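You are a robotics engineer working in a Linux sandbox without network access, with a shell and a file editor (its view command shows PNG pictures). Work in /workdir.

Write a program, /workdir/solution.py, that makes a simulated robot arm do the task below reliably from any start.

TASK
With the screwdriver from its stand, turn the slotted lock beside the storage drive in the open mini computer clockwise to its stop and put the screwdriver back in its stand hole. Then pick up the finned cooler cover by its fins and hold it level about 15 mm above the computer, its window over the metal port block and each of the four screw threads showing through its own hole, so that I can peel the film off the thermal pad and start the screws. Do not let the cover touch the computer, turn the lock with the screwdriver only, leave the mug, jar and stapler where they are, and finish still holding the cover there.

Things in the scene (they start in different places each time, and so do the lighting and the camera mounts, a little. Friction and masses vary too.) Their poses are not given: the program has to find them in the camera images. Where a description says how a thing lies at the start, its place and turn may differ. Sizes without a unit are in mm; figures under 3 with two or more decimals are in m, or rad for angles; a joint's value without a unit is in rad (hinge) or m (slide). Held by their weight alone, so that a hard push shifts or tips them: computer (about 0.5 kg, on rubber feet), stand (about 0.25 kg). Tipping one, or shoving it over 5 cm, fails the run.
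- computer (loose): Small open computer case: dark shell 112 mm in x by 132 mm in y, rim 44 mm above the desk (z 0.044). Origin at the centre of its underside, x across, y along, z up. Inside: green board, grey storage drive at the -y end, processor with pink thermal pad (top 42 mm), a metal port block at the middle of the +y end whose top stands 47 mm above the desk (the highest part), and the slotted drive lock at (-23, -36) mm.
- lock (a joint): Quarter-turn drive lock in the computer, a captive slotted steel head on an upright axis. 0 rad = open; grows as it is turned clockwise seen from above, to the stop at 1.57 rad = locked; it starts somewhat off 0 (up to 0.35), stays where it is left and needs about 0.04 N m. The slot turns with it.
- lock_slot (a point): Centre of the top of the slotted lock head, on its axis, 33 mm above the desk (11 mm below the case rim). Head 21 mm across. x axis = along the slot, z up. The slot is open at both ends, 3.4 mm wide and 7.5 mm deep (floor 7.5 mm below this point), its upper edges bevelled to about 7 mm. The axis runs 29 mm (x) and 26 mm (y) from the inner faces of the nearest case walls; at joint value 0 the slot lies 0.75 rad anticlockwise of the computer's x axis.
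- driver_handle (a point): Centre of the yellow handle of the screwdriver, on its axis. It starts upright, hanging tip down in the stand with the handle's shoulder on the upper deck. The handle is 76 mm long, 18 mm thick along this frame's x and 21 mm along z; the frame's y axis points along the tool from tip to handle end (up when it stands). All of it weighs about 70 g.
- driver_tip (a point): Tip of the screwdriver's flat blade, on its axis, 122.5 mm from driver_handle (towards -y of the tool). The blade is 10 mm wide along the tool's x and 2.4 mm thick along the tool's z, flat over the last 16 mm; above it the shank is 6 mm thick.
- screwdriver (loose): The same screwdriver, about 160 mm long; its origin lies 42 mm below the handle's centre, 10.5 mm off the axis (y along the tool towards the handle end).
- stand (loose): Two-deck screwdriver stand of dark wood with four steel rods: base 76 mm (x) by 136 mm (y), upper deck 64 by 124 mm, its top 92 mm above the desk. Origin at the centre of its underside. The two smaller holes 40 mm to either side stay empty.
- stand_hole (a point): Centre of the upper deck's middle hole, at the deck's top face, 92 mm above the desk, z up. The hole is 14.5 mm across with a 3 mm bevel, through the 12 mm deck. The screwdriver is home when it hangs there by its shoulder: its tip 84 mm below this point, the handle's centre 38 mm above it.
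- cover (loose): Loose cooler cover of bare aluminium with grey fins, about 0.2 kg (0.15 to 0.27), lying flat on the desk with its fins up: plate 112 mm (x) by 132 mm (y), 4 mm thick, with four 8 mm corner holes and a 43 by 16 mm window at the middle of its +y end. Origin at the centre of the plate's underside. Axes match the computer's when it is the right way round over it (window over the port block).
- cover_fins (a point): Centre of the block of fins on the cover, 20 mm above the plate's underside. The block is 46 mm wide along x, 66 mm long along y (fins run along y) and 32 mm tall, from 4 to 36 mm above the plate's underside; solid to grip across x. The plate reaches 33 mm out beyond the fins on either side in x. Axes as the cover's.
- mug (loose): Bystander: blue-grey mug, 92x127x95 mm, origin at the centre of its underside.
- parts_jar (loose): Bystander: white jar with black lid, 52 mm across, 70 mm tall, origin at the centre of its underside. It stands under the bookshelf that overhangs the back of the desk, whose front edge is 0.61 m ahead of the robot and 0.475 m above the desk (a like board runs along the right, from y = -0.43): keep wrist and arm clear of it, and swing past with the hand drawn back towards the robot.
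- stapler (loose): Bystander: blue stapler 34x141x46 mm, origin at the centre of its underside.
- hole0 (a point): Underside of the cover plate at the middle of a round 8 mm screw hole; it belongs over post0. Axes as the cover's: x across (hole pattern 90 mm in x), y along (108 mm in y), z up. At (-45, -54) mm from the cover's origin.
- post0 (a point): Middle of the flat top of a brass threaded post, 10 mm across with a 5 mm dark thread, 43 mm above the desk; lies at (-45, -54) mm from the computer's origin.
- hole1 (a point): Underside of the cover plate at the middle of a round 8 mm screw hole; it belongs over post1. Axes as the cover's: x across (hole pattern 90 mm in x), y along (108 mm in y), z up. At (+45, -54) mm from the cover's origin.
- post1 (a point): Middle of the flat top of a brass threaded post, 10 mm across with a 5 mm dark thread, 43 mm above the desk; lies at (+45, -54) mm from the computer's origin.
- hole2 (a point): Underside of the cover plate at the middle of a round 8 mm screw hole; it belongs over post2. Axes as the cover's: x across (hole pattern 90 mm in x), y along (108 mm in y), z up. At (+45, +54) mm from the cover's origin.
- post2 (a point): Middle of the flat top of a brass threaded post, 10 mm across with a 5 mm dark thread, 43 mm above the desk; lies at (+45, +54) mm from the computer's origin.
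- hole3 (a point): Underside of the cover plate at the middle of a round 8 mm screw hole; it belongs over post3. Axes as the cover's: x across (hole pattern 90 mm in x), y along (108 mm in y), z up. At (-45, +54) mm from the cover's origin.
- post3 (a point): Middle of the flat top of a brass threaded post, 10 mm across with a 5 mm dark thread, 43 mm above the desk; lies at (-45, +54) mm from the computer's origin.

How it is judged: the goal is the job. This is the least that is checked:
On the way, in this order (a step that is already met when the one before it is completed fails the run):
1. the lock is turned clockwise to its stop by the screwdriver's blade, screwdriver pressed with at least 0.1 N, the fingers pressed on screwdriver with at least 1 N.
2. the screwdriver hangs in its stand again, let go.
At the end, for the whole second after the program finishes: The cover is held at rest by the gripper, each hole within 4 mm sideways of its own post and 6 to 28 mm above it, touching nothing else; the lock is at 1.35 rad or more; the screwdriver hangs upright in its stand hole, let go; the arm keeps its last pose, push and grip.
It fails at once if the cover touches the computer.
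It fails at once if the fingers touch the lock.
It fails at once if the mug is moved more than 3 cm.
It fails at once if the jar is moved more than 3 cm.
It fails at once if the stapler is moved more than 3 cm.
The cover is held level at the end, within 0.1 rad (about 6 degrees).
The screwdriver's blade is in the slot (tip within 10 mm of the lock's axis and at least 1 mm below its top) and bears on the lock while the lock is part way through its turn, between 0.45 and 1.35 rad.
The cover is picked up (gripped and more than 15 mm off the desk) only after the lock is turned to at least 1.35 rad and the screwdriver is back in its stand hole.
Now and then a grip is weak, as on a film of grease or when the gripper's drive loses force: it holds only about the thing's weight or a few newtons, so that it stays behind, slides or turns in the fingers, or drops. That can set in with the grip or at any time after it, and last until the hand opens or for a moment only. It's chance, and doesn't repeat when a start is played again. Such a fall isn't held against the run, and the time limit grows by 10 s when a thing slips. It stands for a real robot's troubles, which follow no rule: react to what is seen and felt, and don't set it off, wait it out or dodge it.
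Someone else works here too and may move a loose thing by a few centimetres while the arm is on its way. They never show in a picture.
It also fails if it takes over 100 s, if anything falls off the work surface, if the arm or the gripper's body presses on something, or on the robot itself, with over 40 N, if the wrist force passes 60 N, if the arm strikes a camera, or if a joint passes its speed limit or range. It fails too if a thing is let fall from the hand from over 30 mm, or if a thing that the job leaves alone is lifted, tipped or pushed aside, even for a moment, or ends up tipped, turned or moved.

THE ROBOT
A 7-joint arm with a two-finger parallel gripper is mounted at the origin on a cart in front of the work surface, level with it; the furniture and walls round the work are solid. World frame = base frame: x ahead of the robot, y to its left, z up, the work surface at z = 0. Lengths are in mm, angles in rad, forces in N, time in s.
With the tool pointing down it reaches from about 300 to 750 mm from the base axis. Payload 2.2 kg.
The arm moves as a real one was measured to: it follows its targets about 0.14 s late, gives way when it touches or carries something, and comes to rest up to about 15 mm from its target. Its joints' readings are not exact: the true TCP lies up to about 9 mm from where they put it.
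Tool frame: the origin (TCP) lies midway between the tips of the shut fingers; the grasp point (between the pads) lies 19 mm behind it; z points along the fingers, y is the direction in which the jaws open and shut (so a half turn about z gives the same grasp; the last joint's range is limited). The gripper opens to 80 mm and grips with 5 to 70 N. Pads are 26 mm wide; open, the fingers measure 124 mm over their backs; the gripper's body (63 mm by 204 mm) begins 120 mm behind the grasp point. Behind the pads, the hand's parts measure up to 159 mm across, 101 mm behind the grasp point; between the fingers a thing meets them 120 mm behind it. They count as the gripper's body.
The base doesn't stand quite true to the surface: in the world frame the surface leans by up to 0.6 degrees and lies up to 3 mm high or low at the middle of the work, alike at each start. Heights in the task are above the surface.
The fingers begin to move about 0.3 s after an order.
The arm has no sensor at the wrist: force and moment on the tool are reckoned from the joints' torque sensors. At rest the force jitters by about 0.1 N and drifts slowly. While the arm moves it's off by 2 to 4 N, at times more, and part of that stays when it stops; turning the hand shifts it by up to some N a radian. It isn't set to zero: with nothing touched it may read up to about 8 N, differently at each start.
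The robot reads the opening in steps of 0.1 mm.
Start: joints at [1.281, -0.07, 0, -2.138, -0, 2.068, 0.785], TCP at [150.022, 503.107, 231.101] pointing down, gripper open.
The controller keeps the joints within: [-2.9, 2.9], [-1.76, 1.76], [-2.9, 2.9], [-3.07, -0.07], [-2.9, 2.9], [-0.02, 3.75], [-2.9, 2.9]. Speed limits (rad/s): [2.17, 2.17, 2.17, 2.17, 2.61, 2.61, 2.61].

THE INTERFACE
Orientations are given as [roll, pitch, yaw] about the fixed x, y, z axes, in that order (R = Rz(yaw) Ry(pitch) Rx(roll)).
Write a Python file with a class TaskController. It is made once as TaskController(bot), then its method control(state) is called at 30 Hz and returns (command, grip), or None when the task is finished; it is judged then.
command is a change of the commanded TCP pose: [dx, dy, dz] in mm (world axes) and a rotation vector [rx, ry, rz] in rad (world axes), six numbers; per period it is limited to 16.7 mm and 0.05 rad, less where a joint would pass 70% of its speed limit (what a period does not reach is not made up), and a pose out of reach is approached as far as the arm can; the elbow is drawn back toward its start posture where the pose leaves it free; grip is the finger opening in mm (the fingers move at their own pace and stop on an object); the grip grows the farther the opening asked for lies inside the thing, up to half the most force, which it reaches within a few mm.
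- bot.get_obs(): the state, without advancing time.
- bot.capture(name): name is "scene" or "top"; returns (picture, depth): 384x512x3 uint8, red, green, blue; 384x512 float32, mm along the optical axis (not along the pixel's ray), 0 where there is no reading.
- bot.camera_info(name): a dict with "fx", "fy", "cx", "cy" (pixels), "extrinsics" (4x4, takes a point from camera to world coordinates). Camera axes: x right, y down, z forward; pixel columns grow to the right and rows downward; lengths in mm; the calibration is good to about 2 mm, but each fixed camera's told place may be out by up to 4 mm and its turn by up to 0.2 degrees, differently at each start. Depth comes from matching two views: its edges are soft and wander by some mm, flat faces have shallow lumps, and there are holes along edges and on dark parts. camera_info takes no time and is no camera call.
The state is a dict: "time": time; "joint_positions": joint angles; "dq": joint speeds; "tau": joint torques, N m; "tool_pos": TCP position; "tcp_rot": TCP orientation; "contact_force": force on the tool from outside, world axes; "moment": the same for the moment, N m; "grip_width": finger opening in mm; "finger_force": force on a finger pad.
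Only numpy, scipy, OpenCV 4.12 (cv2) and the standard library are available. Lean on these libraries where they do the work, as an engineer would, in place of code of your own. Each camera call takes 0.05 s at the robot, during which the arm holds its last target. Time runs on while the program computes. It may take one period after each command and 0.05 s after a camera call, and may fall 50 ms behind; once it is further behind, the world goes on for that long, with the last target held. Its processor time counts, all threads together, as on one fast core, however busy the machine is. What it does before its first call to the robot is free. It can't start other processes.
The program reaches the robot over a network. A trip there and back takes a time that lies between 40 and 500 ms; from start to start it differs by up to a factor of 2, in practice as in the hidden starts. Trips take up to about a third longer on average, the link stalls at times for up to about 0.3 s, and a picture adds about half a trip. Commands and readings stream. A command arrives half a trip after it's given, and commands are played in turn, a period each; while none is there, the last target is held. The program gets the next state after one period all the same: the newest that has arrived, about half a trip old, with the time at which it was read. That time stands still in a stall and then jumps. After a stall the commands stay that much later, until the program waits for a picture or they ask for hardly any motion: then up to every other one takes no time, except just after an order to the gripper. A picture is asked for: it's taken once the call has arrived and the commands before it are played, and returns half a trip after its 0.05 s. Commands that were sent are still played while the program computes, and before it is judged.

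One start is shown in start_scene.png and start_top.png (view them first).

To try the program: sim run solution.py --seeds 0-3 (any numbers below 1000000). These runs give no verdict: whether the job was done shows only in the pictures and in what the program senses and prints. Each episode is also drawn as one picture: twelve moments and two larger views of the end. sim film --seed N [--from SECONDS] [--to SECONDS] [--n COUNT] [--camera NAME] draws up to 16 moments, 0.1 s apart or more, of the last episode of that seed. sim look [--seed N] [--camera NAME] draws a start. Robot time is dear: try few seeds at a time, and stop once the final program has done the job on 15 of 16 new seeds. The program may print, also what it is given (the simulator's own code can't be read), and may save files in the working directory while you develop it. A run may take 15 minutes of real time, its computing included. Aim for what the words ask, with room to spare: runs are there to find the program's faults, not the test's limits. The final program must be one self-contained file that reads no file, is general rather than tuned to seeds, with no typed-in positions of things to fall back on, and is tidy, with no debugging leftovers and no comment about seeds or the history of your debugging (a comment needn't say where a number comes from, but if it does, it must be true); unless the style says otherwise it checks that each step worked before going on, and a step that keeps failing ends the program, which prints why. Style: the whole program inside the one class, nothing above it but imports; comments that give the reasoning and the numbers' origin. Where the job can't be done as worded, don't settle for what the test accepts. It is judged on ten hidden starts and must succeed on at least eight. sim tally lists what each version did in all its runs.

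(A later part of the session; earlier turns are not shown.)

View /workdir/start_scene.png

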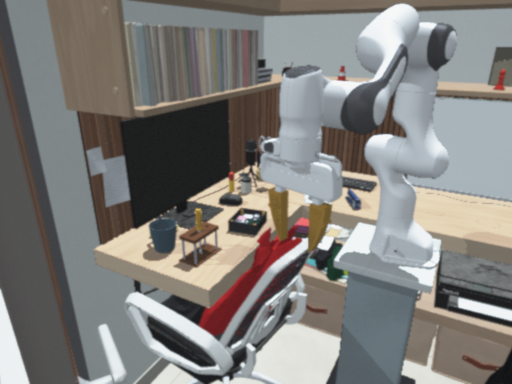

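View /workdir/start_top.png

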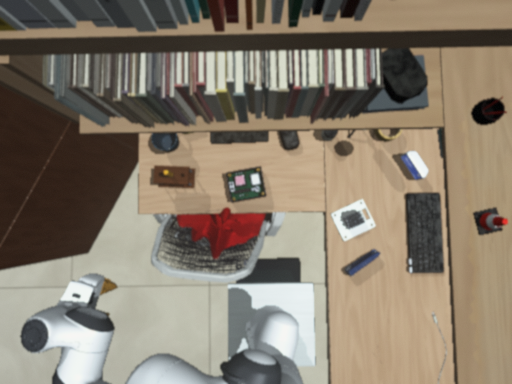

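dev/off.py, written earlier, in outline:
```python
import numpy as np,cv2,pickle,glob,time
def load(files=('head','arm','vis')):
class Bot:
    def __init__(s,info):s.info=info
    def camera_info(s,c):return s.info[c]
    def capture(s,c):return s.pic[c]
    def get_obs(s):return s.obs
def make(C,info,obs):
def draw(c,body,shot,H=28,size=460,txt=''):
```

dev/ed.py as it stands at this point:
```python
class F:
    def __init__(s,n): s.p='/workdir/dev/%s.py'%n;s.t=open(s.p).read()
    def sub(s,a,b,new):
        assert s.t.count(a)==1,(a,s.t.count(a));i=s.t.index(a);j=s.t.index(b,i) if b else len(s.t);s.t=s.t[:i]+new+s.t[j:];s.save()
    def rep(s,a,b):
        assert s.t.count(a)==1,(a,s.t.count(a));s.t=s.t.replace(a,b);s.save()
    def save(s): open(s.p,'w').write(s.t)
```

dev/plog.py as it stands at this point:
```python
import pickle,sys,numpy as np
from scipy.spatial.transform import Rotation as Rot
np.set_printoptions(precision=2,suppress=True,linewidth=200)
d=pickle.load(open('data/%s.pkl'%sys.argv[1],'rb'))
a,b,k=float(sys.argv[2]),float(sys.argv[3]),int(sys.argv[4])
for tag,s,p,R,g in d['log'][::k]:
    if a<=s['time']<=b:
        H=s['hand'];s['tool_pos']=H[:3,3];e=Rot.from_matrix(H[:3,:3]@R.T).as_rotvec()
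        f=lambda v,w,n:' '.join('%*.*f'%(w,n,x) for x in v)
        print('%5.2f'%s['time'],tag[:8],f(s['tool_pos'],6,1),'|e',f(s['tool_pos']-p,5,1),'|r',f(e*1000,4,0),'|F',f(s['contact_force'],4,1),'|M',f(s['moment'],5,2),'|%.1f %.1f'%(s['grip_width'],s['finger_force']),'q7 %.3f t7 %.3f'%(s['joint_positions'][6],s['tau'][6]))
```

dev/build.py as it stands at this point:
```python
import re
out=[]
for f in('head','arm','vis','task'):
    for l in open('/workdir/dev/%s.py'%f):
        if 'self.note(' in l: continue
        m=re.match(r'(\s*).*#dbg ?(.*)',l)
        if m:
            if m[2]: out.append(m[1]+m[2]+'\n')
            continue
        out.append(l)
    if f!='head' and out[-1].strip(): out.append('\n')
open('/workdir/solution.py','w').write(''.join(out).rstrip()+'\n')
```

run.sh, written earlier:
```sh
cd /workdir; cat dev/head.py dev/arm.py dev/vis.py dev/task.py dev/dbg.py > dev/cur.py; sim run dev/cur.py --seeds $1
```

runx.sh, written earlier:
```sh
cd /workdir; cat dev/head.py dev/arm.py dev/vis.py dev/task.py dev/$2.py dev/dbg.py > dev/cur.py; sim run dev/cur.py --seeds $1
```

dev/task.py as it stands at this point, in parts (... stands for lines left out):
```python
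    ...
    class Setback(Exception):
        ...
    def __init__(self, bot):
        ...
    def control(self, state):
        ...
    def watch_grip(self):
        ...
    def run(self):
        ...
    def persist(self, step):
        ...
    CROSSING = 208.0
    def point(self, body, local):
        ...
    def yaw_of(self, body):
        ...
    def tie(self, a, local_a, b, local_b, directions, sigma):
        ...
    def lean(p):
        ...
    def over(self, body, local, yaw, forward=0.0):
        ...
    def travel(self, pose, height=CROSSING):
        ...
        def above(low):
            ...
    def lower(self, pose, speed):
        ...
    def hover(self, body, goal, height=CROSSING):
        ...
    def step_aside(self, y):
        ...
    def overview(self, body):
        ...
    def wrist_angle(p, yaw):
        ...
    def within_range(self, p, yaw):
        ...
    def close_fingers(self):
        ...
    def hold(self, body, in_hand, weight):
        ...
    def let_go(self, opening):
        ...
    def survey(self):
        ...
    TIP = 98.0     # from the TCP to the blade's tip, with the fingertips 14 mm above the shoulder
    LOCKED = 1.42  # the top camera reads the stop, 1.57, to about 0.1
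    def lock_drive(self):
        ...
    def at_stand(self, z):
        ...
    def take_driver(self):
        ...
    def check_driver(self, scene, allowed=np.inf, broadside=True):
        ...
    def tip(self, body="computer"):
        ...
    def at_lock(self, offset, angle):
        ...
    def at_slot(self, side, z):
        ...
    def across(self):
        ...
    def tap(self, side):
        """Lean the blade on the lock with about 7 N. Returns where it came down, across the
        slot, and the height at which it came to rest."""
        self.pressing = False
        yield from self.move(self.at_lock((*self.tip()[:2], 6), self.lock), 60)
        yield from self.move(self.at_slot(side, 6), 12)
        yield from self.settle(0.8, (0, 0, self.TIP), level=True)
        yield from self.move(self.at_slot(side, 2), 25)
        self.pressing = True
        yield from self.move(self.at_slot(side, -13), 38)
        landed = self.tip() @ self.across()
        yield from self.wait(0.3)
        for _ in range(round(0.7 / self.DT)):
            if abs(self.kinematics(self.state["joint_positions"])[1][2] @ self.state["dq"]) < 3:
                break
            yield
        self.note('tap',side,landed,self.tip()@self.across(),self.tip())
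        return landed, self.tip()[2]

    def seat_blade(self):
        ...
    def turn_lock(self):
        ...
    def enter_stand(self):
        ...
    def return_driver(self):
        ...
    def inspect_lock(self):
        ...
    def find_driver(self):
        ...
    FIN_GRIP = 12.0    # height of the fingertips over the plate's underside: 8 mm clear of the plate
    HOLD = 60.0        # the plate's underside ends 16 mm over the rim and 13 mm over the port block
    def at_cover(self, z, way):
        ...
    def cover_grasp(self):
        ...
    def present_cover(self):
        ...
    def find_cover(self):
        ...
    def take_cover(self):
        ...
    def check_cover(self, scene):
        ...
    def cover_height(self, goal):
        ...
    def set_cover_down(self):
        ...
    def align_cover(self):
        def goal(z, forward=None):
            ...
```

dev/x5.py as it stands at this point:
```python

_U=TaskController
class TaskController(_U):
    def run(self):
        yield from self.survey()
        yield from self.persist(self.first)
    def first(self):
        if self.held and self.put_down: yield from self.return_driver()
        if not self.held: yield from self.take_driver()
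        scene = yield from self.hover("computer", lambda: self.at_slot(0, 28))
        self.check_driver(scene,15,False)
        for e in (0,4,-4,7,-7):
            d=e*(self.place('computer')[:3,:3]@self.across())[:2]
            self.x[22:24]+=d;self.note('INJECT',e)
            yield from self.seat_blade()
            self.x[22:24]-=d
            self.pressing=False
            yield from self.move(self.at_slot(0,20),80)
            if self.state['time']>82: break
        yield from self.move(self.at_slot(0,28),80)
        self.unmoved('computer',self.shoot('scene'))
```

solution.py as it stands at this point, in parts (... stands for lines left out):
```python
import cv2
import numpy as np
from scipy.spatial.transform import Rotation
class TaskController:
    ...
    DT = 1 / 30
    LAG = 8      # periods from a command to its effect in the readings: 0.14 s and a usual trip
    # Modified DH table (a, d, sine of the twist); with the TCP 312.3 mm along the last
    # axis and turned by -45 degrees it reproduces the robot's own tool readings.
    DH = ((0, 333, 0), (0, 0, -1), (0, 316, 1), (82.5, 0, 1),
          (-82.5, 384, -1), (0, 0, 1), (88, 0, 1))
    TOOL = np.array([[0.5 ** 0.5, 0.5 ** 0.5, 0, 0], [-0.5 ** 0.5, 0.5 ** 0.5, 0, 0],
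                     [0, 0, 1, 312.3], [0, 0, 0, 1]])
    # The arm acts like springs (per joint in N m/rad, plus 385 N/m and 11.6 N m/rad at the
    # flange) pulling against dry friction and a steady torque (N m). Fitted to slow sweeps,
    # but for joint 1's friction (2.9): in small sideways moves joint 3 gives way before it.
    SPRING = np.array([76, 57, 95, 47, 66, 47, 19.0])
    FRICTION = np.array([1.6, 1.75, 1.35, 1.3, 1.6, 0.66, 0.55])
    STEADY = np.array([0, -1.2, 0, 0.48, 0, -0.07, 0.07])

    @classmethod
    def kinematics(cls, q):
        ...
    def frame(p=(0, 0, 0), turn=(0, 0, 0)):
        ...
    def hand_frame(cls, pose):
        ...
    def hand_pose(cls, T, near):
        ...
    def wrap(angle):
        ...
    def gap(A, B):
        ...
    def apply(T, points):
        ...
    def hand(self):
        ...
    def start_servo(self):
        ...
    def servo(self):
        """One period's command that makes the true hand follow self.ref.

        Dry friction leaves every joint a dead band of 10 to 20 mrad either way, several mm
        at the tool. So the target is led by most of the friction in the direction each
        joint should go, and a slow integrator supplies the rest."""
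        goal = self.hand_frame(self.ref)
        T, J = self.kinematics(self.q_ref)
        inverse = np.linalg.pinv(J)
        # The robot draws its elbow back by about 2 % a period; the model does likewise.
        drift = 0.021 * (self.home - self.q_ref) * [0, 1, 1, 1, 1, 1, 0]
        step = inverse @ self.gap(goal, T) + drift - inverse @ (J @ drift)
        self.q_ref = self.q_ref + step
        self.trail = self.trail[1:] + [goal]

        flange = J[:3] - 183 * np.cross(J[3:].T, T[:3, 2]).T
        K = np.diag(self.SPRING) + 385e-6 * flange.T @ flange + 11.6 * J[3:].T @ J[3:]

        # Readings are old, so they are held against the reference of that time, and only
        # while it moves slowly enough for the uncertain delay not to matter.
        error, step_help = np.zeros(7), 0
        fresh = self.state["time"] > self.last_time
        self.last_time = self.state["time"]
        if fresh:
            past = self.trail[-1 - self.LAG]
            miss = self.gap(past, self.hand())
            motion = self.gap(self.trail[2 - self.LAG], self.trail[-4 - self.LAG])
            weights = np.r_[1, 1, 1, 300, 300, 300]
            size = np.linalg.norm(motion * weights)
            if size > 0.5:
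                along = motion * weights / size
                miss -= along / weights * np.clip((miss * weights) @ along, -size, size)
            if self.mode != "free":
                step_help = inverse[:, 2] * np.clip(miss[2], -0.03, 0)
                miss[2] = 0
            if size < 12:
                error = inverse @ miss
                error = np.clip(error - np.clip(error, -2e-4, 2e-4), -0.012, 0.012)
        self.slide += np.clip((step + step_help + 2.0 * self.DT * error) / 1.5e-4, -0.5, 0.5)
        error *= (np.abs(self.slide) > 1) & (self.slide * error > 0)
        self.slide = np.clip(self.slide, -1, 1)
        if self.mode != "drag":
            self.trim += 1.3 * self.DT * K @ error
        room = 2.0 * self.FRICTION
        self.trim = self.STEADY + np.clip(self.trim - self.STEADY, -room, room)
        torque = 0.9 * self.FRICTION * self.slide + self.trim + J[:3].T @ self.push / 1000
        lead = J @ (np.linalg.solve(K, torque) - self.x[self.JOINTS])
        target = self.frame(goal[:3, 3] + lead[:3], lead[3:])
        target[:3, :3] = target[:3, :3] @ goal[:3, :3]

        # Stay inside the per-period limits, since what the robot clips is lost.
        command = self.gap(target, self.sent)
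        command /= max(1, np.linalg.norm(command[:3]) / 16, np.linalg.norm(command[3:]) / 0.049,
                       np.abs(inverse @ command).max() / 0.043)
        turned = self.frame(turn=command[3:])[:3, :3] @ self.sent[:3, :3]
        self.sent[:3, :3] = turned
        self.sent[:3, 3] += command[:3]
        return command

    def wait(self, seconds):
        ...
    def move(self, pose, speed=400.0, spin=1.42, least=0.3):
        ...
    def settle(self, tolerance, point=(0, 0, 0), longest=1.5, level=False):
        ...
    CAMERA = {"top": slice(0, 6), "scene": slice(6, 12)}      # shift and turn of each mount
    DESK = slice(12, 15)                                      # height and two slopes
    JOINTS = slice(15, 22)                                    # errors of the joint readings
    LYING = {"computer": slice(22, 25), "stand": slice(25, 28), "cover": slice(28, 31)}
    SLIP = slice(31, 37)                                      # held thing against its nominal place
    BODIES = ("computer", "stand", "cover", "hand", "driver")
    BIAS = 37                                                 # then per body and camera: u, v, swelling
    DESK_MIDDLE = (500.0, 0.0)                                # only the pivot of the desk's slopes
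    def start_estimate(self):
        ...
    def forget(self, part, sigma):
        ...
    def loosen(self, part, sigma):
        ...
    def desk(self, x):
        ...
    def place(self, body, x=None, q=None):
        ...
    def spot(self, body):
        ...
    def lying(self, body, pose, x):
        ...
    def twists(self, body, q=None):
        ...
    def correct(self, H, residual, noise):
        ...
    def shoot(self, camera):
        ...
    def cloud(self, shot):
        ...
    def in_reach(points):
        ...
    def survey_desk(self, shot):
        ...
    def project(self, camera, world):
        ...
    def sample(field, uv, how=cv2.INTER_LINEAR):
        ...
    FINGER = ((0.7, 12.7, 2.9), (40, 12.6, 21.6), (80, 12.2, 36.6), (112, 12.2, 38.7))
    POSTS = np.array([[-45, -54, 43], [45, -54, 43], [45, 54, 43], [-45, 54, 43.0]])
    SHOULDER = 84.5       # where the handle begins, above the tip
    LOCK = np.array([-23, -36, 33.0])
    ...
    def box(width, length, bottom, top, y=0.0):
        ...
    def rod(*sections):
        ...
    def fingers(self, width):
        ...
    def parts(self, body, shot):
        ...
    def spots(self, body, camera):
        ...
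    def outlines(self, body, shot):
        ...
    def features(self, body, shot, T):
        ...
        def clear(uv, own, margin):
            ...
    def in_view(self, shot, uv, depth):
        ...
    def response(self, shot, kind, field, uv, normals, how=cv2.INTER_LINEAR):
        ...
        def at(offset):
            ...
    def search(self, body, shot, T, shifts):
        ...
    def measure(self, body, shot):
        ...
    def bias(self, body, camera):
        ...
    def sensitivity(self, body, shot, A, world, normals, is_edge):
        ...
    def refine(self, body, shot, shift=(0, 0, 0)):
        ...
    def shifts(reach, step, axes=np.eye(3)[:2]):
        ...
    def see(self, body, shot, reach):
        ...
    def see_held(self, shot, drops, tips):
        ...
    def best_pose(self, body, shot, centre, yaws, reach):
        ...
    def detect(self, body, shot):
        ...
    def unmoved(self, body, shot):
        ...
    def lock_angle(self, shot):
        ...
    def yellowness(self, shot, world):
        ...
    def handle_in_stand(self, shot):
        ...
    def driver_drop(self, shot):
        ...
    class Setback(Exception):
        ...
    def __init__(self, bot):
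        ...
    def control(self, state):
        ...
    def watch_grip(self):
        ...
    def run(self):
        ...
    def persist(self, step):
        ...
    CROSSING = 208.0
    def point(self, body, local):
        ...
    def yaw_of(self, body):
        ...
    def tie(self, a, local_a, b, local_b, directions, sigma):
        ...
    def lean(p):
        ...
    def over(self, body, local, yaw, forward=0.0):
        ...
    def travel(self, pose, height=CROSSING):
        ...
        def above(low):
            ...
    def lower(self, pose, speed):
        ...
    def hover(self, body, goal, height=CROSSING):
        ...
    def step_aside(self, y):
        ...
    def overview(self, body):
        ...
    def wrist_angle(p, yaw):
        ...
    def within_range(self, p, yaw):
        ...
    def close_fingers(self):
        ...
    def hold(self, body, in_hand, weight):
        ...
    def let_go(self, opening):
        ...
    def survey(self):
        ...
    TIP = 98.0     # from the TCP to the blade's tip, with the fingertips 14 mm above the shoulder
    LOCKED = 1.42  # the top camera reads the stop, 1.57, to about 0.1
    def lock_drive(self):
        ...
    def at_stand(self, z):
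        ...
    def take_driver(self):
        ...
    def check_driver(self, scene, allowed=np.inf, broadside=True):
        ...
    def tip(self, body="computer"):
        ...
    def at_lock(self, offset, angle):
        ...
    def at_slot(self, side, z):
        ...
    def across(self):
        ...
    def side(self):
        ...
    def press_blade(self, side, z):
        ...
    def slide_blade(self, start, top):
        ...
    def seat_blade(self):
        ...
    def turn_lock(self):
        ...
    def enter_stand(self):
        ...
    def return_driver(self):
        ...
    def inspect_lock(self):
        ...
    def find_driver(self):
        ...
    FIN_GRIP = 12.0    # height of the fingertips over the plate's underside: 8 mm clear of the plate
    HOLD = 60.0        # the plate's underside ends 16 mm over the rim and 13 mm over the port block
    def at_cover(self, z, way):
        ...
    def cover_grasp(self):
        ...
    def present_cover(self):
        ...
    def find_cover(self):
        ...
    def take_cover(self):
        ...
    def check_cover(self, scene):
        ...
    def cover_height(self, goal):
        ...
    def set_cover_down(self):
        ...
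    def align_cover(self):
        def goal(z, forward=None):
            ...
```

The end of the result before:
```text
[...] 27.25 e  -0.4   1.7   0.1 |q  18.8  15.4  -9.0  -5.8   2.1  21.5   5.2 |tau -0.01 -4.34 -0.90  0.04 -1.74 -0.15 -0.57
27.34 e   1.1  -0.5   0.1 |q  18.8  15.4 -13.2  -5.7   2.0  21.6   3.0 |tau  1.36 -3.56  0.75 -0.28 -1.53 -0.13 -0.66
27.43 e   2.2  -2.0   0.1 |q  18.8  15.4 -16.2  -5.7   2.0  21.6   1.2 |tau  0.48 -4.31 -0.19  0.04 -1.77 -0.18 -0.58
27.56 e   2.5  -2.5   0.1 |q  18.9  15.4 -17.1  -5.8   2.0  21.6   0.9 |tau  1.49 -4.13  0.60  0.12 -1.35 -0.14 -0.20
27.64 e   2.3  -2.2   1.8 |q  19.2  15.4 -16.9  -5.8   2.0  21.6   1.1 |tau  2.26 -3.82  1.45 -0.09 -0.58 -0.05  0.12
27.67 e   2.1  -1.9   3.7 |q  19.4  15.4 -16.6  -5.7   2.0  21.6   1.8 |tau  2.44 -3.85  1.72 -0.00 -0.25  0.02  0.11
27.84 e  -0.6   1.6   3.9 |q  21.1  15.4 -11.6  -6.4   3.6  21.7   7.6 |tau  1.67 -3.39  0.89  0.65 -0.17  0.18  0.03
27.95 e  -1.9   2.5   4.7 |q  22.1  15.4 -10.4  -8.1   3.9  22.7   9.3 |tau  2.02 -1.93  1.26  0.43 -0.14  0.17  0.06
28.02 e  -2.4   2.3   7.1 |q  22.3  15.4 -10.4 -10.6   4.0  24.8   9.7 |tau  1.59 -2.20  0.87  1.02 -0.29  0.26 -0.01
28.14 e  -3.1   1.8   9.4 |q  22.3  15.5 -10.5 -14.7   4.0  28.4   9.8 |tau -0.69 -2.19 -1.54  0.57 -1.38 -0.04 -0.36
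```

```bash
cd /workdir/dev; cat > t22.py <<'E'
from off import *
C=load()
def feats(q):
    T=np.eye(4);Fs=[]
    for (a,d,sa),c,s in zip(C.DH,np.cos(q),np.sin(q)):
        ca=1-abs(sa);T=T@np.array([[c,-s,0,a/1e3],[s*ca,c*ca,-sa,-sa*d/1e3],[s*sa,c*sa,ca,ca*d/1e3],[0,0,0,1]]);Fs.append(T)
    G=np.zeros((7,28))
    for j in range(7):
        z,o=Fs[j][:3,2],Fs[j][:3,3]
        for k in range(j,7):
            V=np.c_[Fs[k][:3,:3],Fs[k][:3,3]-o];G[j,4*k:4*k+4]=z[0]*V[1]-z[1]*V[0]
    return G
for f in sorted(glob.glob('../data/r*.pkl')):
    log=pickle.load(open(f,'rb'))['log'];L=[l for i,l in enumerate(log) if l[1]['time']>log[i-1][1]['time']]
    V=np.array([l[1]['dq'] for l in L]);t=np.array([l[1]['time'] for l in L]);X=[];Y=[]
    for i in range(3,len(L)-3):
        s=L[i][1]
        if L[i][0]!='free' or (s['finger_force']>5 and s['grip_width']>30) or np.abs(V[i+2]-V[i-2]).max()>.05 or np.abs(V[i]).max()>.25: continue
        G=feats(np.array(s['joint_positions']))
        for j in range(7):
            if (np.abs(V[i-1:i+2,j])>.004).all():
                e=np.eye(7)[j];X.append(np.r_[G[j],e*np.sign(V[i,j]),e,e*V[i,j]]);Y.append(s['tau'][j])
    X=np.array(X);Y=np.array(Y);c=np.linalg.solve(X.T@X+np.diag(np.r_[[1e-4]*28,[1e-3]*14,[.05]*7]),X.T@Y)
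    print(f[8:14],c[28:35],c[42:49],len(Y),'%.2f'%np.std(X@c-Y))
E
python3 t22.py
```

```text
r31063 [0.59 1.68 0.71 0.54 0.85 0.78 0.34] [-0.04 -4.65 -3.34 -3.02  1.54 -6.52  0.06] 1021 0.90
r34323 [0.   1.12 1.34 1.15 0.76 0.33 0.43] [ 11.58   1.9  -13.35   1.18  -1.22   0.04   0.42] 754 0.67
r42801 [ 3.04  1.18 -1.64  0.74  0.73  0.33  0.41] [-3.28  1.51  1.45  0.88 -0.03 -0.05  0.95] 976 0.40
r47895 [1.64 1.29 0.57 1.01 0.56 0.3  0.43] [ 6.33  5.26 -2.16  1.44 -0.   -0.04 -0.37] 707 0.60
r61739 [1.39 1.17 0.42 1.   0.78 0.34 0.36] [-1.33  0.8   0.25  1.41  0.69  0.34  0.11] 931 0.43
r66492 [1.57 1.49 0.23 0.88 0.83 0.32 0.41] [-7.63  3.02  3.45  4.93  1.43 -0.58 -0.03] 1138 0.35
r80024 [1.35 1.5  0.55 0.76 0.86 0.44 0.38] [ 1.86  0.53  0.43  0.61  0.61 -0.19 -0.44] 391 0.39
r81254 [0.96 1.11 0.47 1.02 0.83 0.39 0.39] [ 1.14  0.76  2.45 -0.44  0.54 -0.3  -0.21] 506 0.37
r82146 [1.23 1.4  0.63 0.96 1.02 0.33 0.27] [ 0.42 -0.37  0.04  2.26 -1.02 -1.63 -2.42] 758 0.45
r87663 [1.82 1.6  0.3  0.79 0.65 0.38 0.17] [-13.89   2.02  11.    -1.41   0.44  -0.63  -0.26] 817 0.77
r87701 [-0.47  1.31  2.26  1.25 -0.1   0.39  0.35] [ 19.62   4.08 -23.83  -0.63  -0.06  -0.4    0.5 ] 665 0.87
r89854 [1.45 1.37 0.42 1.1  0.9  0.36 0.33] [ 6.22  1.97 -8.07 -0.34  1.47 -0.94  0.83] 877 0.58
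r9417. [1.17 1.05 0.86 0.5  1.08 0.67 0.49] [ 1.28  1.04  1.16 -1.34 -0.15 -1.41 -0.1 ] 705 0.60
r96831 [1.02 1.53 0.75 0.79 0.83 0.34 0.37] [-17.31   3.8   -0.39   4.44  -2.03  -0.02   1.23] 2623 0.52
r97600 [1.16 1.56 0.69 0.95 0.78 0.34 0.4 ] [ 0.56  1.24  0.11  2.18  2.56 -0.34 -0.14] 2031 0.43
```

```bash
cd /workdir/dev; python3 - <<'E'
from ed import F
a,t=F('arm'),F('task')
a.sub("    # flange) pulling against","    STEADY","""    # flange) pulling against dry friction and a steady torque (N m). Fitted to slow sweeps; the
    # frictions are then adjusted so that the arm doesn't hunt. Joint 1 has twice as much as
    # given here, but in small sideways moves joint 3 gives way before it.
    SPRING = np.array([76, 57, 95, 47, 66, 47, 19.0])
    FRICTION = np.array([1.15, 2.2, 0.9, 1.5, 1.4, 0.66, 0.58])
""")
a.rep("room = 2.0 * self.FRICTION","room = 1.0 + 2.0 * self.FRICTION")
t.rep('''        yield from self.move(self.at_lock((*self.tip()[:2], 6), self.lock), 60)
        yield from self.move(self.at_slot(side, 6), 12)
''','''        # The joints are settled on the way down, since a reversal throws the tip off by 3 mm.
        if self.tip()[2] < 12:
            yield from self.move(self.at_lock((*self.tip()[:2], 16), self.lock), 80)
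        yield from self.move(self.at_slot(side, 7), 60, least=0.7)
''')
E
sed -i 's/(0,4,-4,7,-7)/(0,4,-4)/' x5.py; cd ..; bash dev/runx.sh 106,1 x5 | grep -v "   top\|held\|shank"; python3 dev/plog.py r97600 8 23 6 | cut -c1-70
```

```text
seed 106: ran (46.69 s, 0.28 s of it while the program computed)
  peaks (forces smoothed over 0.04 s; joint_speed as a share of its limit): {'wrist_N': 10.23, 'joint_speed': 0.5}
  printed:
      0.4 found [ 522.64  355.12   -0.16  535.47  -48.82   -0.2   490.35 -298.11    2.88] 0.217
      8.9 unmoved stand 0.789 0.789 0.894 [ 0.12 -0.88 -0.02]
     11.2 closed 16.16
     13.0 driver False -3.5 [-0.64  0.    0.32 -0.   -0.34 -0.  ]
     16.3 unmoved computer 0.926 0.926 0.971 [ 0.65 -0.58  0.  ]
     16.3 driver False -2.5 [ 0.02  0.    0.27 -0.    0.09 -0.  ]
     16.3 INJECT 0
     19.9 tap -1.0 -1.435 -1.364 [ 0.75 -1.14  0.49]
     23.1 tap 1.75 1.433 1.518 [-0.94  1.21 -6.53]
     23.8 INJECT 4
     26.9 tap -1.0 -1.506 -1.481 [-0.12 -1.79 -6.45]
     27.7 INJECT -4
     30.4 tap -1.0 -0.968 -0.917 [ 0.13 -0.99  0.85]
     33.4 tap -4.0 -3.451 -3.426 [ 1.71 -2.97  0.69]
     36.4 tap 2.0 2.159 2.179 [-1.1   1.88  0.56]
     39.6 tap -6.25 -6.147 -6.5 [  2.52  -6.06 -14.65]
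     43.8 tap 4.75 4.583 4.708 [-2.8   3.82 -6.56]
     45.3 unmoved computer 0.92 0.92 0.986 [ 0.51 -0.52  0.  ]
    LOG r97600
seed 1: ran (36.57 s, 0.32 s of it while the program computed)
  peaks (forces smoothed over 0.04 s; joint_speed as a share of its limit): {'wrist_N': 10.63, 'joint_speed': 0.52}
  printed:
      0.3 found [ 533.6  -287.74   -0.1   503.94  -27.49   -0.07  511.27  303.12    2.17] 0.24
      8.0 unmoved stand 0.721 0.721 0.795 [-1.26  2.83  0.01]
     10.3 closed 16.16
     12.2 driver False -0.5 [-0.86 -0.    0.18  0.   -0.22 -0.  ]
     15.3 unmoved computer 0.603 0.603 0.875 [0.98 0.48 0.  ]
     15.3 driver False 0.5 [-1.45  0.    0.24 -0.   -0.58 -0.  ]
     15.3 INJECT 0
     17.8 tap -1.0 -2.715 -2.714 [ 1.69 -2.17 -5.62]
     18.6 INJECT 4
     21.1 tap -1.0 -1.921 -2.173 [ 0.95 -1.96  1.74]
     24.2 tap 1.25 0.337 0.23 [-0.19  0.16  1.65]
     27.2 tap -4.75 -5.394 -7.106 [ 3.91 -5.96 -5.72]
     28.0 INJECT -4
     30.5 tap -1.0 -2.065 -2.348 [ 0.78 -2.26  1.34]
     33.8 tap 1.25 1.081 1.064 [-0.43  0.98 -5.48]
     35.2 unmoved computer 0.627 0.627 0.812 [ 0.81 -1.44  0.  ]
    LOG r96831
seed 1 drawn, picture: /workdir/pics/film_73_1.png
seed 106 drawn, picture: /workdir/pics/film_73_106.png
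2 run
 8.16 free  534.7  -44.1  186.1 |e   1.2  -0.2  -1.9 |r   -5   -2   -3
 8.37 free  535.6  -44.7  187.8 |e   2.1  -0.7  -0.2 |r   -3   -4   -0
 8.57 free  535.0  -44.5  188.1 |e   1.6  -0.6   0.1 |r   -2   -2    1
 9.00 free  533.7  -44.2  187.7 |e   0.2  -0.3   9.5 |r   -0    2    0
 9.20 free  533.0  -43.7  184.9 |e  -0.6   0.4  32.7 |r    0    2    1
 9.39 free  533.1  -43.3  167.0 |e  -0.6   0.9  40.6 |r    1   -2    2
 9.60 free  532.4  -43.7  136.3 |e  -1.2   0.6  26.4 |r   -1    1    2
 9.80 free  532.1  -44.2  112.5 |e  -1.6   0.1   8.2 |r   -2    5    2
 9.99 free  532.3  -44.6  101.7 |e  -1.4  -0.3  -2.4 |r   -3    7    2
10.21 free  533.2  -44.9  100.4 |e  -0.5  -0.5  -3.7 |r   -3    4    1
10.34 free  534.1  -44.8  101.4 |e   0.4  -0.4  -2.7 |r   -2    1    1
10.60 free  534.5  -44.5  104.2 |e   0.8  -0.1   0.1 |r    0   -2    1
10.78 free  534.5  -44.2  104.6 |e   0.8   0.1   0.5 |r    1   -2    1
11.00 free  534.4  -43.9  104.5 |e   0.7   0.5   0.4 |r    2   -2    1
11.20 free  534.3  -43.8  104.4 |e   0.6   0.6  -0.2 |r    3   -2    5
11.40 free  534.3  -43.8  104.4 |e   0.6   0.4 -19.1 |r    2   -0  171
11.60 free  534.4  -43.8  105.0 |e   0.6   0.1 -49.7 |r   -0    1  431
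11.80 free  535.4  -43.2  117.9 |e   1.5   0.5 -65.0 |r   -4    6  540
12.00 free  536.7  -42.1  148.2 |e   2.8   1.5 -52.1 |r   -5    4  457
12.16 free  536.0  -42.1  174.1 |e   2.1   1.4 -32.0 |r   -3    0  307
12.40 free  535.1  -42.9  202.8 |e   1.2   0.6  -3.6 |r   -0   -7   88
12.59 free  534.8  -43.0  209.5 |e   0.9   0.5   3.1 |r    1   -8   19
13.15 free  533.3  -43.3  205.5 |e   2.0 -22.6  -1.0 |r    1    1  -92
13.34 free  533.7  -36.2  205.7 |e   8.6 -70.5  -1.0 |r    1   -1 -274
13.56 free  531.2    0.8  206.4 |e  14.0 -103.1  -0.7 |r    0   -3 -39
13.76 free  524.5   65.7  206.6 |e  15.2 -108.8  -0.7 |r    1   -2 -43
13.97 free  512.3  142.7  206.9 |e  10.0 -93.6  -0.7 |r    0   -5 -392
14.16 free  501.8  207.0  208.1 |e   4.8 -75.9   0.3 |r    2   -6 -321
14.35 free  495.1  258.8  208.3 |e   1.4 -53.4   0.3 |r    2   -6 -226
14.55 free  491.4  297.3  207.5 |e  -0.8 -28.2  -0.5 |r    2   -4 -122
14.75 free  490.7  319.0  206.6 |e  -1.2  -9.3  -1.4 |r    2   -2  -43
14.96 free  491.8  326.8  206.3 |e  -0.1  -1.5  24.5 |r    6    3  -11
15.16 free  493.1  327.0  201.6 |e   1.2  -1.2  45.6 |r    8    3   -8
15.35 free  493.5  326.5  169.9 |e   1.6  -1.8  14.6 |r    4   -1   -5
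15.54 free  491.3  326.7  148.4 |e  -0.6  -1.6  -7.0 |r    2    9   -3
15.73 free  492.5  326.8  151.8 |e   0.7  -1.5  -3.6 |r    3    3   -3
15.96 free  494.1  327.5  157.5 |e   2.2  -0.7   2.1 |r    3   -5   -3
16.38 free  493.4  327.4  157.1 |e   1.5  -0.7   5.1 |r   -1   -3   -2
16.60 free  492.9  327.1  155.0 |e   0.7  -0.5  13.1 |r   -3   -1   -2
16.80 free  492.6  326.7  147.3 |e   0.4  -0.6  11.7 |r   -2   -1   -2
16.98 free  492.4  326.2  137.7 |e   0.1  -1.1   3.0 |r   -2    1   -1
17.20 free  492.5  326.0  132.8 |e   0.2  -1.2  -1.9 |r   -2    2   -1
17.39 free  493.0  326.6  133.0 |e   0.7  -0.6  -1.7 |r   -1    0   -1
17.60 free  493.6  327.1  135.4 |e   1.4  -0.1   0.7 |r    1   -3   -1
17.73 free  493.2  326.8  136.2 |e   1.0  -0.4   1.5 |r    0   -2   -1
18.00 free  492.6  326.4  136.0 |e   0.3  -0.8   1.3 |r   -1   -1   -1
18.21 free  492.0  326.2  135.0 |e  -0.2  -1.0   0.3 |r   -1    1   -1
18.40 free  492.2  326.5  134.2 |e  -0.0  -0.8  -0.5 |r   -1    1   -1
18.59 free  492.9  327.0  134.4 |e   0.7  -0.2   2.0 |r    1   -1   -1
18.78 free  493.2  327.2  134.5 |e   1.0  -0.0   4.8 |r    1   -2   -1
18.98 press  492.5  326.8  131.7 |e   0.2  -0.4   5.7 |r    0   -0   -
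19.10 press  492.0  326.5  129.4 |e  -0.3  -0.6  10.6 |r   -1    2   -
19.38 press  492.1  326.7  128.8 |e  -0.2  -0.5  13.8 |r   -1    1   -
19.60 press  492.3  326.8  128.4 |e  -0.0  -0.3  13.7 |r   -0   -0   -
19.79 press  492.3  326.9  128.2 |e   0.0  -0.3  13.5 |r   -0   -1   -
20.00 free  492.4  326.9  128.2 |e   0.1  -0.2   5.9 |r    0   -1   -1
20.20 free  492.4  326.9  128.2 |e   0.1  -0.1  -8.5 |r    0   -1   -1
20.40 free  492.5  326.9  129.2 |e   0.1  -0.1 -14.2 |r    0   -1   -1
20.61 free  494.0  327.4  134.6 |e   1.8   0.1  -8.2 |r    1   -3   -1
20.77 free  494.7  327.7  143.1 |e   3.0  -0.9   4.6 |r    2   -4   -1
20.99 free  493.9  327.8  145.3 |e   2.5  -1.8  10.0 |r    3   -3   -2
21.21 free  491.6  327.9  138.9 |e   0.4  -1.9   4.2 |r    2    2   -3
21.39 free  490.8  329.0  134.3 |e  -0.4  -0.8  -0.4 |r    1    3   -3
21.59 free  490.7  329.5  132.8 |e  -0.5  -0.3  -1.9 |r   -0    3   -2
21.79 free  491.4  330.6  133.2 |e   0.1   0.8  -0.0 |r    1   -0    2
21.98 free  492.8  331.3  134.9 |e   1.5   1.5   5.1 |r    4   -3    5
22.20 press  492.5  330.9  135.0 |e   1.3   1.1   7.8 |r    3   -3    
22.41 press  490.6  328.9  129.7 |e  -0.7  -0.8   9.8 |r   -2    2    
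22.58 press  490.5  328.8  127.5 |e  -0.8  -0.9  12.1 |r   -2    2    
22.81 press  491.0  329.3  121.1 |e  -0.3  -0.4   6.4 |r   -0    0   -
22.99 press  491.2  329.4  121.2 |e  -0.1  -0.3   6.5 |r    0   -0   -
```

```bash
cd /workdir; python3 dev/build.py; python3 -m pyflakes solution.py; sed -n '/def at_lock/,/def enter_stand/p' solution.py; sim run solution.py --seeds 200-207
```

```text
    def at_lock(self, offset, angle):
        """Hand pose with the tip at offset from the lock and the blade at a lock angle."""
        return self.over("computer", self.LOCK + offset, self.yaw_of("computer") + 0.75 - angle + np.pi / 2)

    def at_slot(self, side, z):
        """Hand pose with the blade along the slot, side mm across it and z mm above the lock."""
        return self.at_lock(side * self.across() + (0, 0, z), self.lock)

    def across(self):
        """Direction across the slot, in the computer's axes."""
        return np.array([-np.sin(0.75 - self.lock), np.cos(0.75 - self.lock), 0])

    def tap(self, side):
        """Lean the blade on the lock with about 7 N. Returns where it came down, across the
        slot, and the height at which it came to rest."""
        self.pressing = False
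        # The joints are settled on the way down, since a reversal throws the tip off by 3 mm.
        if self.tip()[2] < 12:
            yield from self.move(self.at_lock((*self.tip()[:2], 16), self.lock), 80)
        yield from self.move(self.at_slot(side, 7), 60, least=0.7)
        yield from self.settle(0.8, (0, 0, self.TIP), level=True)
        yield from self.move(self.at_slot(side, 2), 25)
        self.pressing = True
        yield from self.move(self.at_slot(side, -13), 38)
        landed = self.tip() @ self.across()
        yield from self.wait(0.3)
        for _ in range(round(0.7 / self.DT)):
            if abs(self.kinematics(self.state["joint_positions"])[1][2] @ self.state["dq"]) < 3:
                break
            yield
        return landed, self.tip()[2]

    def seat_blade(self):
        """Sink the blade to the slot's floor. The bevel catches it within 2 mm, which is also
        about the cameras' error, so the likeliest places are tried in turn. It is lifted in
        between, because a dragged blade can hook the lock and tow the computer."""
        places, taps = np.arange(-9, 9.1, 0.25), []
        # On average the slot is found 1 mm to one side of where it is seen.
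        prior, aim = np.exp(-0.5 * ((places + 1) / 3) ** 2), -1.0
        for _ in range(7):
            side, z = yield from self.tap(aim)
            if z > 8 or z < -11.5 and not taps:
                raise self.Setback("the blade didn't meet the lock at the expected height")
            taps.append((side, z))
            # The floor lies 7.5 mm below the top, and heights are known to about 2.5 mm.
            inside = max(-0.5, *(z for _, z in taps)) - 4
            if -11.5 <= z < inside:
                return
            chance = prior.copy()
            for side, z in taps:
                away = np.abs(places - side)
                if z < -11.5:         # beside the head, whose radius is 10.5 mm
                    chance *= 0.01 + (away > 9)
                elif z < inside:      # that was the slot after all
                    chance *= 0.01 + (away < 1)
                else:
                    chance *= 1 - 0.95 * np.exp(-0.5 * (away / 1.7) ** 4)
            aim = places[np.convolve(chance, np.ones(11), "same").argmax()]
        self.put_down = self.disturbed = True
        raise self.Setback("the blade doesn't find the slot")

    def turn_lock(self):
        scene = yield from self.hover("computer", lambda: self.at_slot(0, 28))
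        self.check_driver(scene, 15, broadside=False)
        yield from self.seat_blade()
        self.loosen(self.SLIP, [0.5, 0, 0, 0, 0.008, 0])     # it may now sit a little askew
        seat, self.lock = self.tip() @ self.across() * self.across() + (0, 0, -12), None
        # Play and give make the lock lag the hand by about 0.3 rad, and make the stop too soft
        # to feel. So the hand turns 0.5 rad past it, which is harmless, and a picture tells.
        yield from self.move(self.at_lock(seat, 2.07), spin=1.1)
        yield from self.wait(0.2)
        yield from self.move(self.at_lock(seat, 1.65))
        yield from self.move(self.at_lock(seat + (0, 0, 30), 1.65), 80)

    def enter_stand(self):
seed 200: ran (52.2 s, 0.44 s of it while the program computed)
  peaks (forces smoothed over 0.04 s; joint_speed as a share of its limit): {'wrist_N': 8.93, 'joint_speed': 0.52}
  printed:
    Done at 50.9 s: holes within 0.4 mm of the posts.
seed 201: ran (50.65 s, 0.43 s of it while the program computed)
  peaks (forces smoothed over 0.04 s; joint_speed as a share of its limit): {'wrist_N': 7.47, 'joint_speed': 0.56}
  printed:
    Done at 49.3 s: holes within 0.8 mm of the posts.
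seed 202: ran (63.06 s, 0.45 s of it while the program computed)
  peaks (forces smoothed over 0.04 s; joint_speed as a share of its limit): {'wrist_N': 7.52, 'joint_speed': 0.51}
  printed:
    At 13.6 s: the grip on the driver stays weak
    Done at 61.7 s: holes within 0.6 mm of the posts.
seed 203: ran (58.24 s, 0.49 s of it while the program computed)
  peaks (forces smoothed over 0.04 s; joint_speed as a share of its limit): {'wrist_N': 9.98, 'joint_speed': 0.55}; upsets: ['computer was moved 23 mm at 15.8 s']
  printed:
    Done at 56.9 s: holes within 0.5 mm of the posts.
seed 204: ran (50.08 s, 0.31 s of it while the program computed)
  peaks (forces smoothed over 0.04 s; joint_speed as a share of its limit): {'wrist_N': 7.51, 'joint_speed': 0.51}
  printed:
    Done at 48.7 s: holes within 0.6 mm of the posts.
seed 205: ran (56.58 s, 0.3 s of it while the program computed)
  peaks (forces smoothed over 0.04 s; joint_speed as a share of its limit): {'wrist_N': 8.2, 'joint_speed': 0.51}; upsets: ['computer was moved 21 mm at 15.6 s']
  printed:
    Done at 55.2 s: holes within 0.2 mm of the posts.
seed 206: ran (41.44 s, 0.21 s of it while the program computed)
  peaks (forces smoothed over 0.04 s; joint_speed as a share of its limit): {'wrist_N': 2.36, 'joint_speed': 0.52}; upsets: ['computer was moved 22 mm at 17.4 s']
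  printed:
    At 20.5 s: can't find the computer
    At 25.4 s: can't find the computer
    At 30.4 s: can't find the computer
    At 35.2 s: can't find the computer
    At 40.1 s: can't find the computer
    Stopped: a step keeps failing, the last time because can't find the computer
seed 207: ran (56.29 s, 0.44 s of it while the program computed)
  peaks (forces smoothed over 0.04 s; joint_speed as a share of its limit): {'wrist_N': 7.51, 'joint_speed': 0.55}; upsets: ['computer was moved 16 mm at 2.3 s']
  printed:
    Done at 55.0 s: holes within 1.0 mm of the posts.
seed 200 drawn, picture: /workdir/pics/film_81_200.png
seed 201 drawn, picture: /workdir/pics/film_81_201.png
seed 202 drawn, picture: /workdir/pics/film_81_202.png
seed 203 drawn, picture: /workdir/pics/film_81_203.png
seed 204 drawn, picture: /workdir/pics/film_81_204.png
seed 205 drawn, picture: /workdir/pics/film_81_205.png
seed 206 drawn, picture: /workdir/pics/film_81_206.png
seed 207 drawn, picture: /workdir/pics/film_81_207.png
8 run
```

View /workdir/pics/film_81_206.png

```bash
cd /workdir; bash dev/run.sh 206 | grep -v "   top\|held\|shank" | head -20
```

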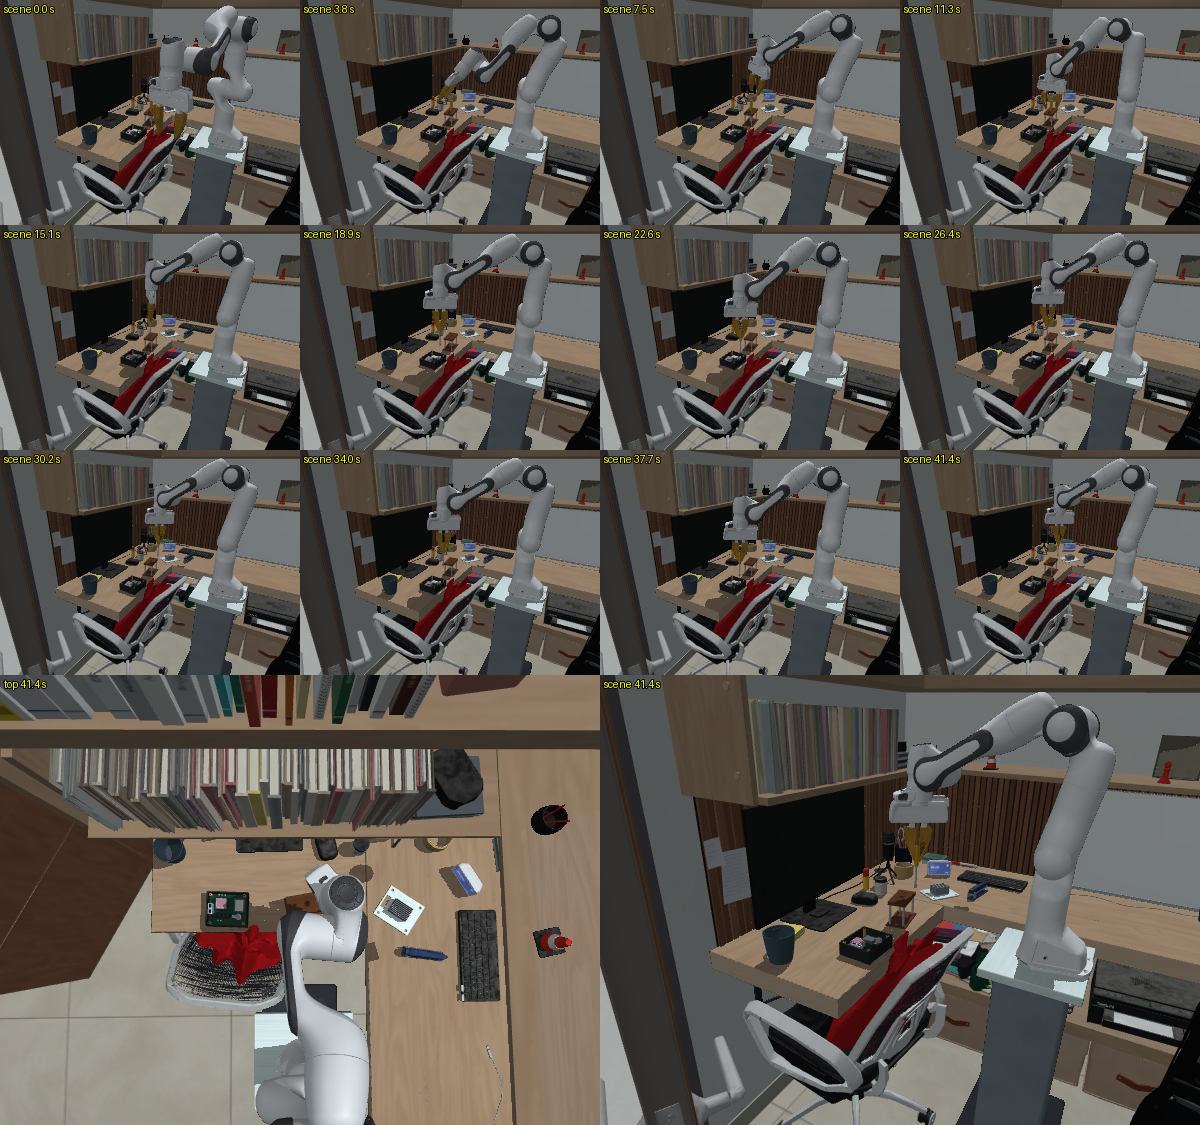

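```text
seed 206: ran (40.49 s, 0.23 s of it while the program computed)
  peaks (forces smoothed over 0.04 s; joint_speed as a share of its limit): {'wrist_N': 2.38, 'joint_speed': 0.52}; upsets: ['computer was moved 22 mm at 16.4 s']
  printed:
      0.4 found [ 489.72  220.58   -0.04  493.23  -12.      0.17  477.16 -320.26   -0.59] 0.09
      8.8 unmoved stand 0.826 0.826 0.93 [-0.7  -0.11 -0.  ]
     11.3 closed 16.16
     13.6 driver False -1.5 [-0.6   0.    0.62 -0.   -0.18  0.  ]
     17.4 unmoved computer 0.261 0.817 0.968 [-8.39 21.09  0.01]
    At 19.6 s: can't find the computer
     22.2 unmoved computer 0.271 0.817 0.7 [-8.26 19.91  0.03]
    At 24.4 s: can't find the computer
     27.2 unmoved computer 0.269 0.818 0.433 [-7.19 17.71  0.06]
    At 29.3 s: can't find the computer
     32.0 unmoved computer 0.273 0.818 0.667 [-8.18 19.87  0.03]
    At 34.2 s: can't find the computer
     36.9 unmoved computer 0.274 0.818 0.525 [-7.4  18.47  0.05]
    At 39.1 s: can't find the computer
    Stopped: a step keeps failing, the last time because can't find the computer
    LOG r48993
seed 206 drawn, picture: /workdir/pics/film_82_206.png
```

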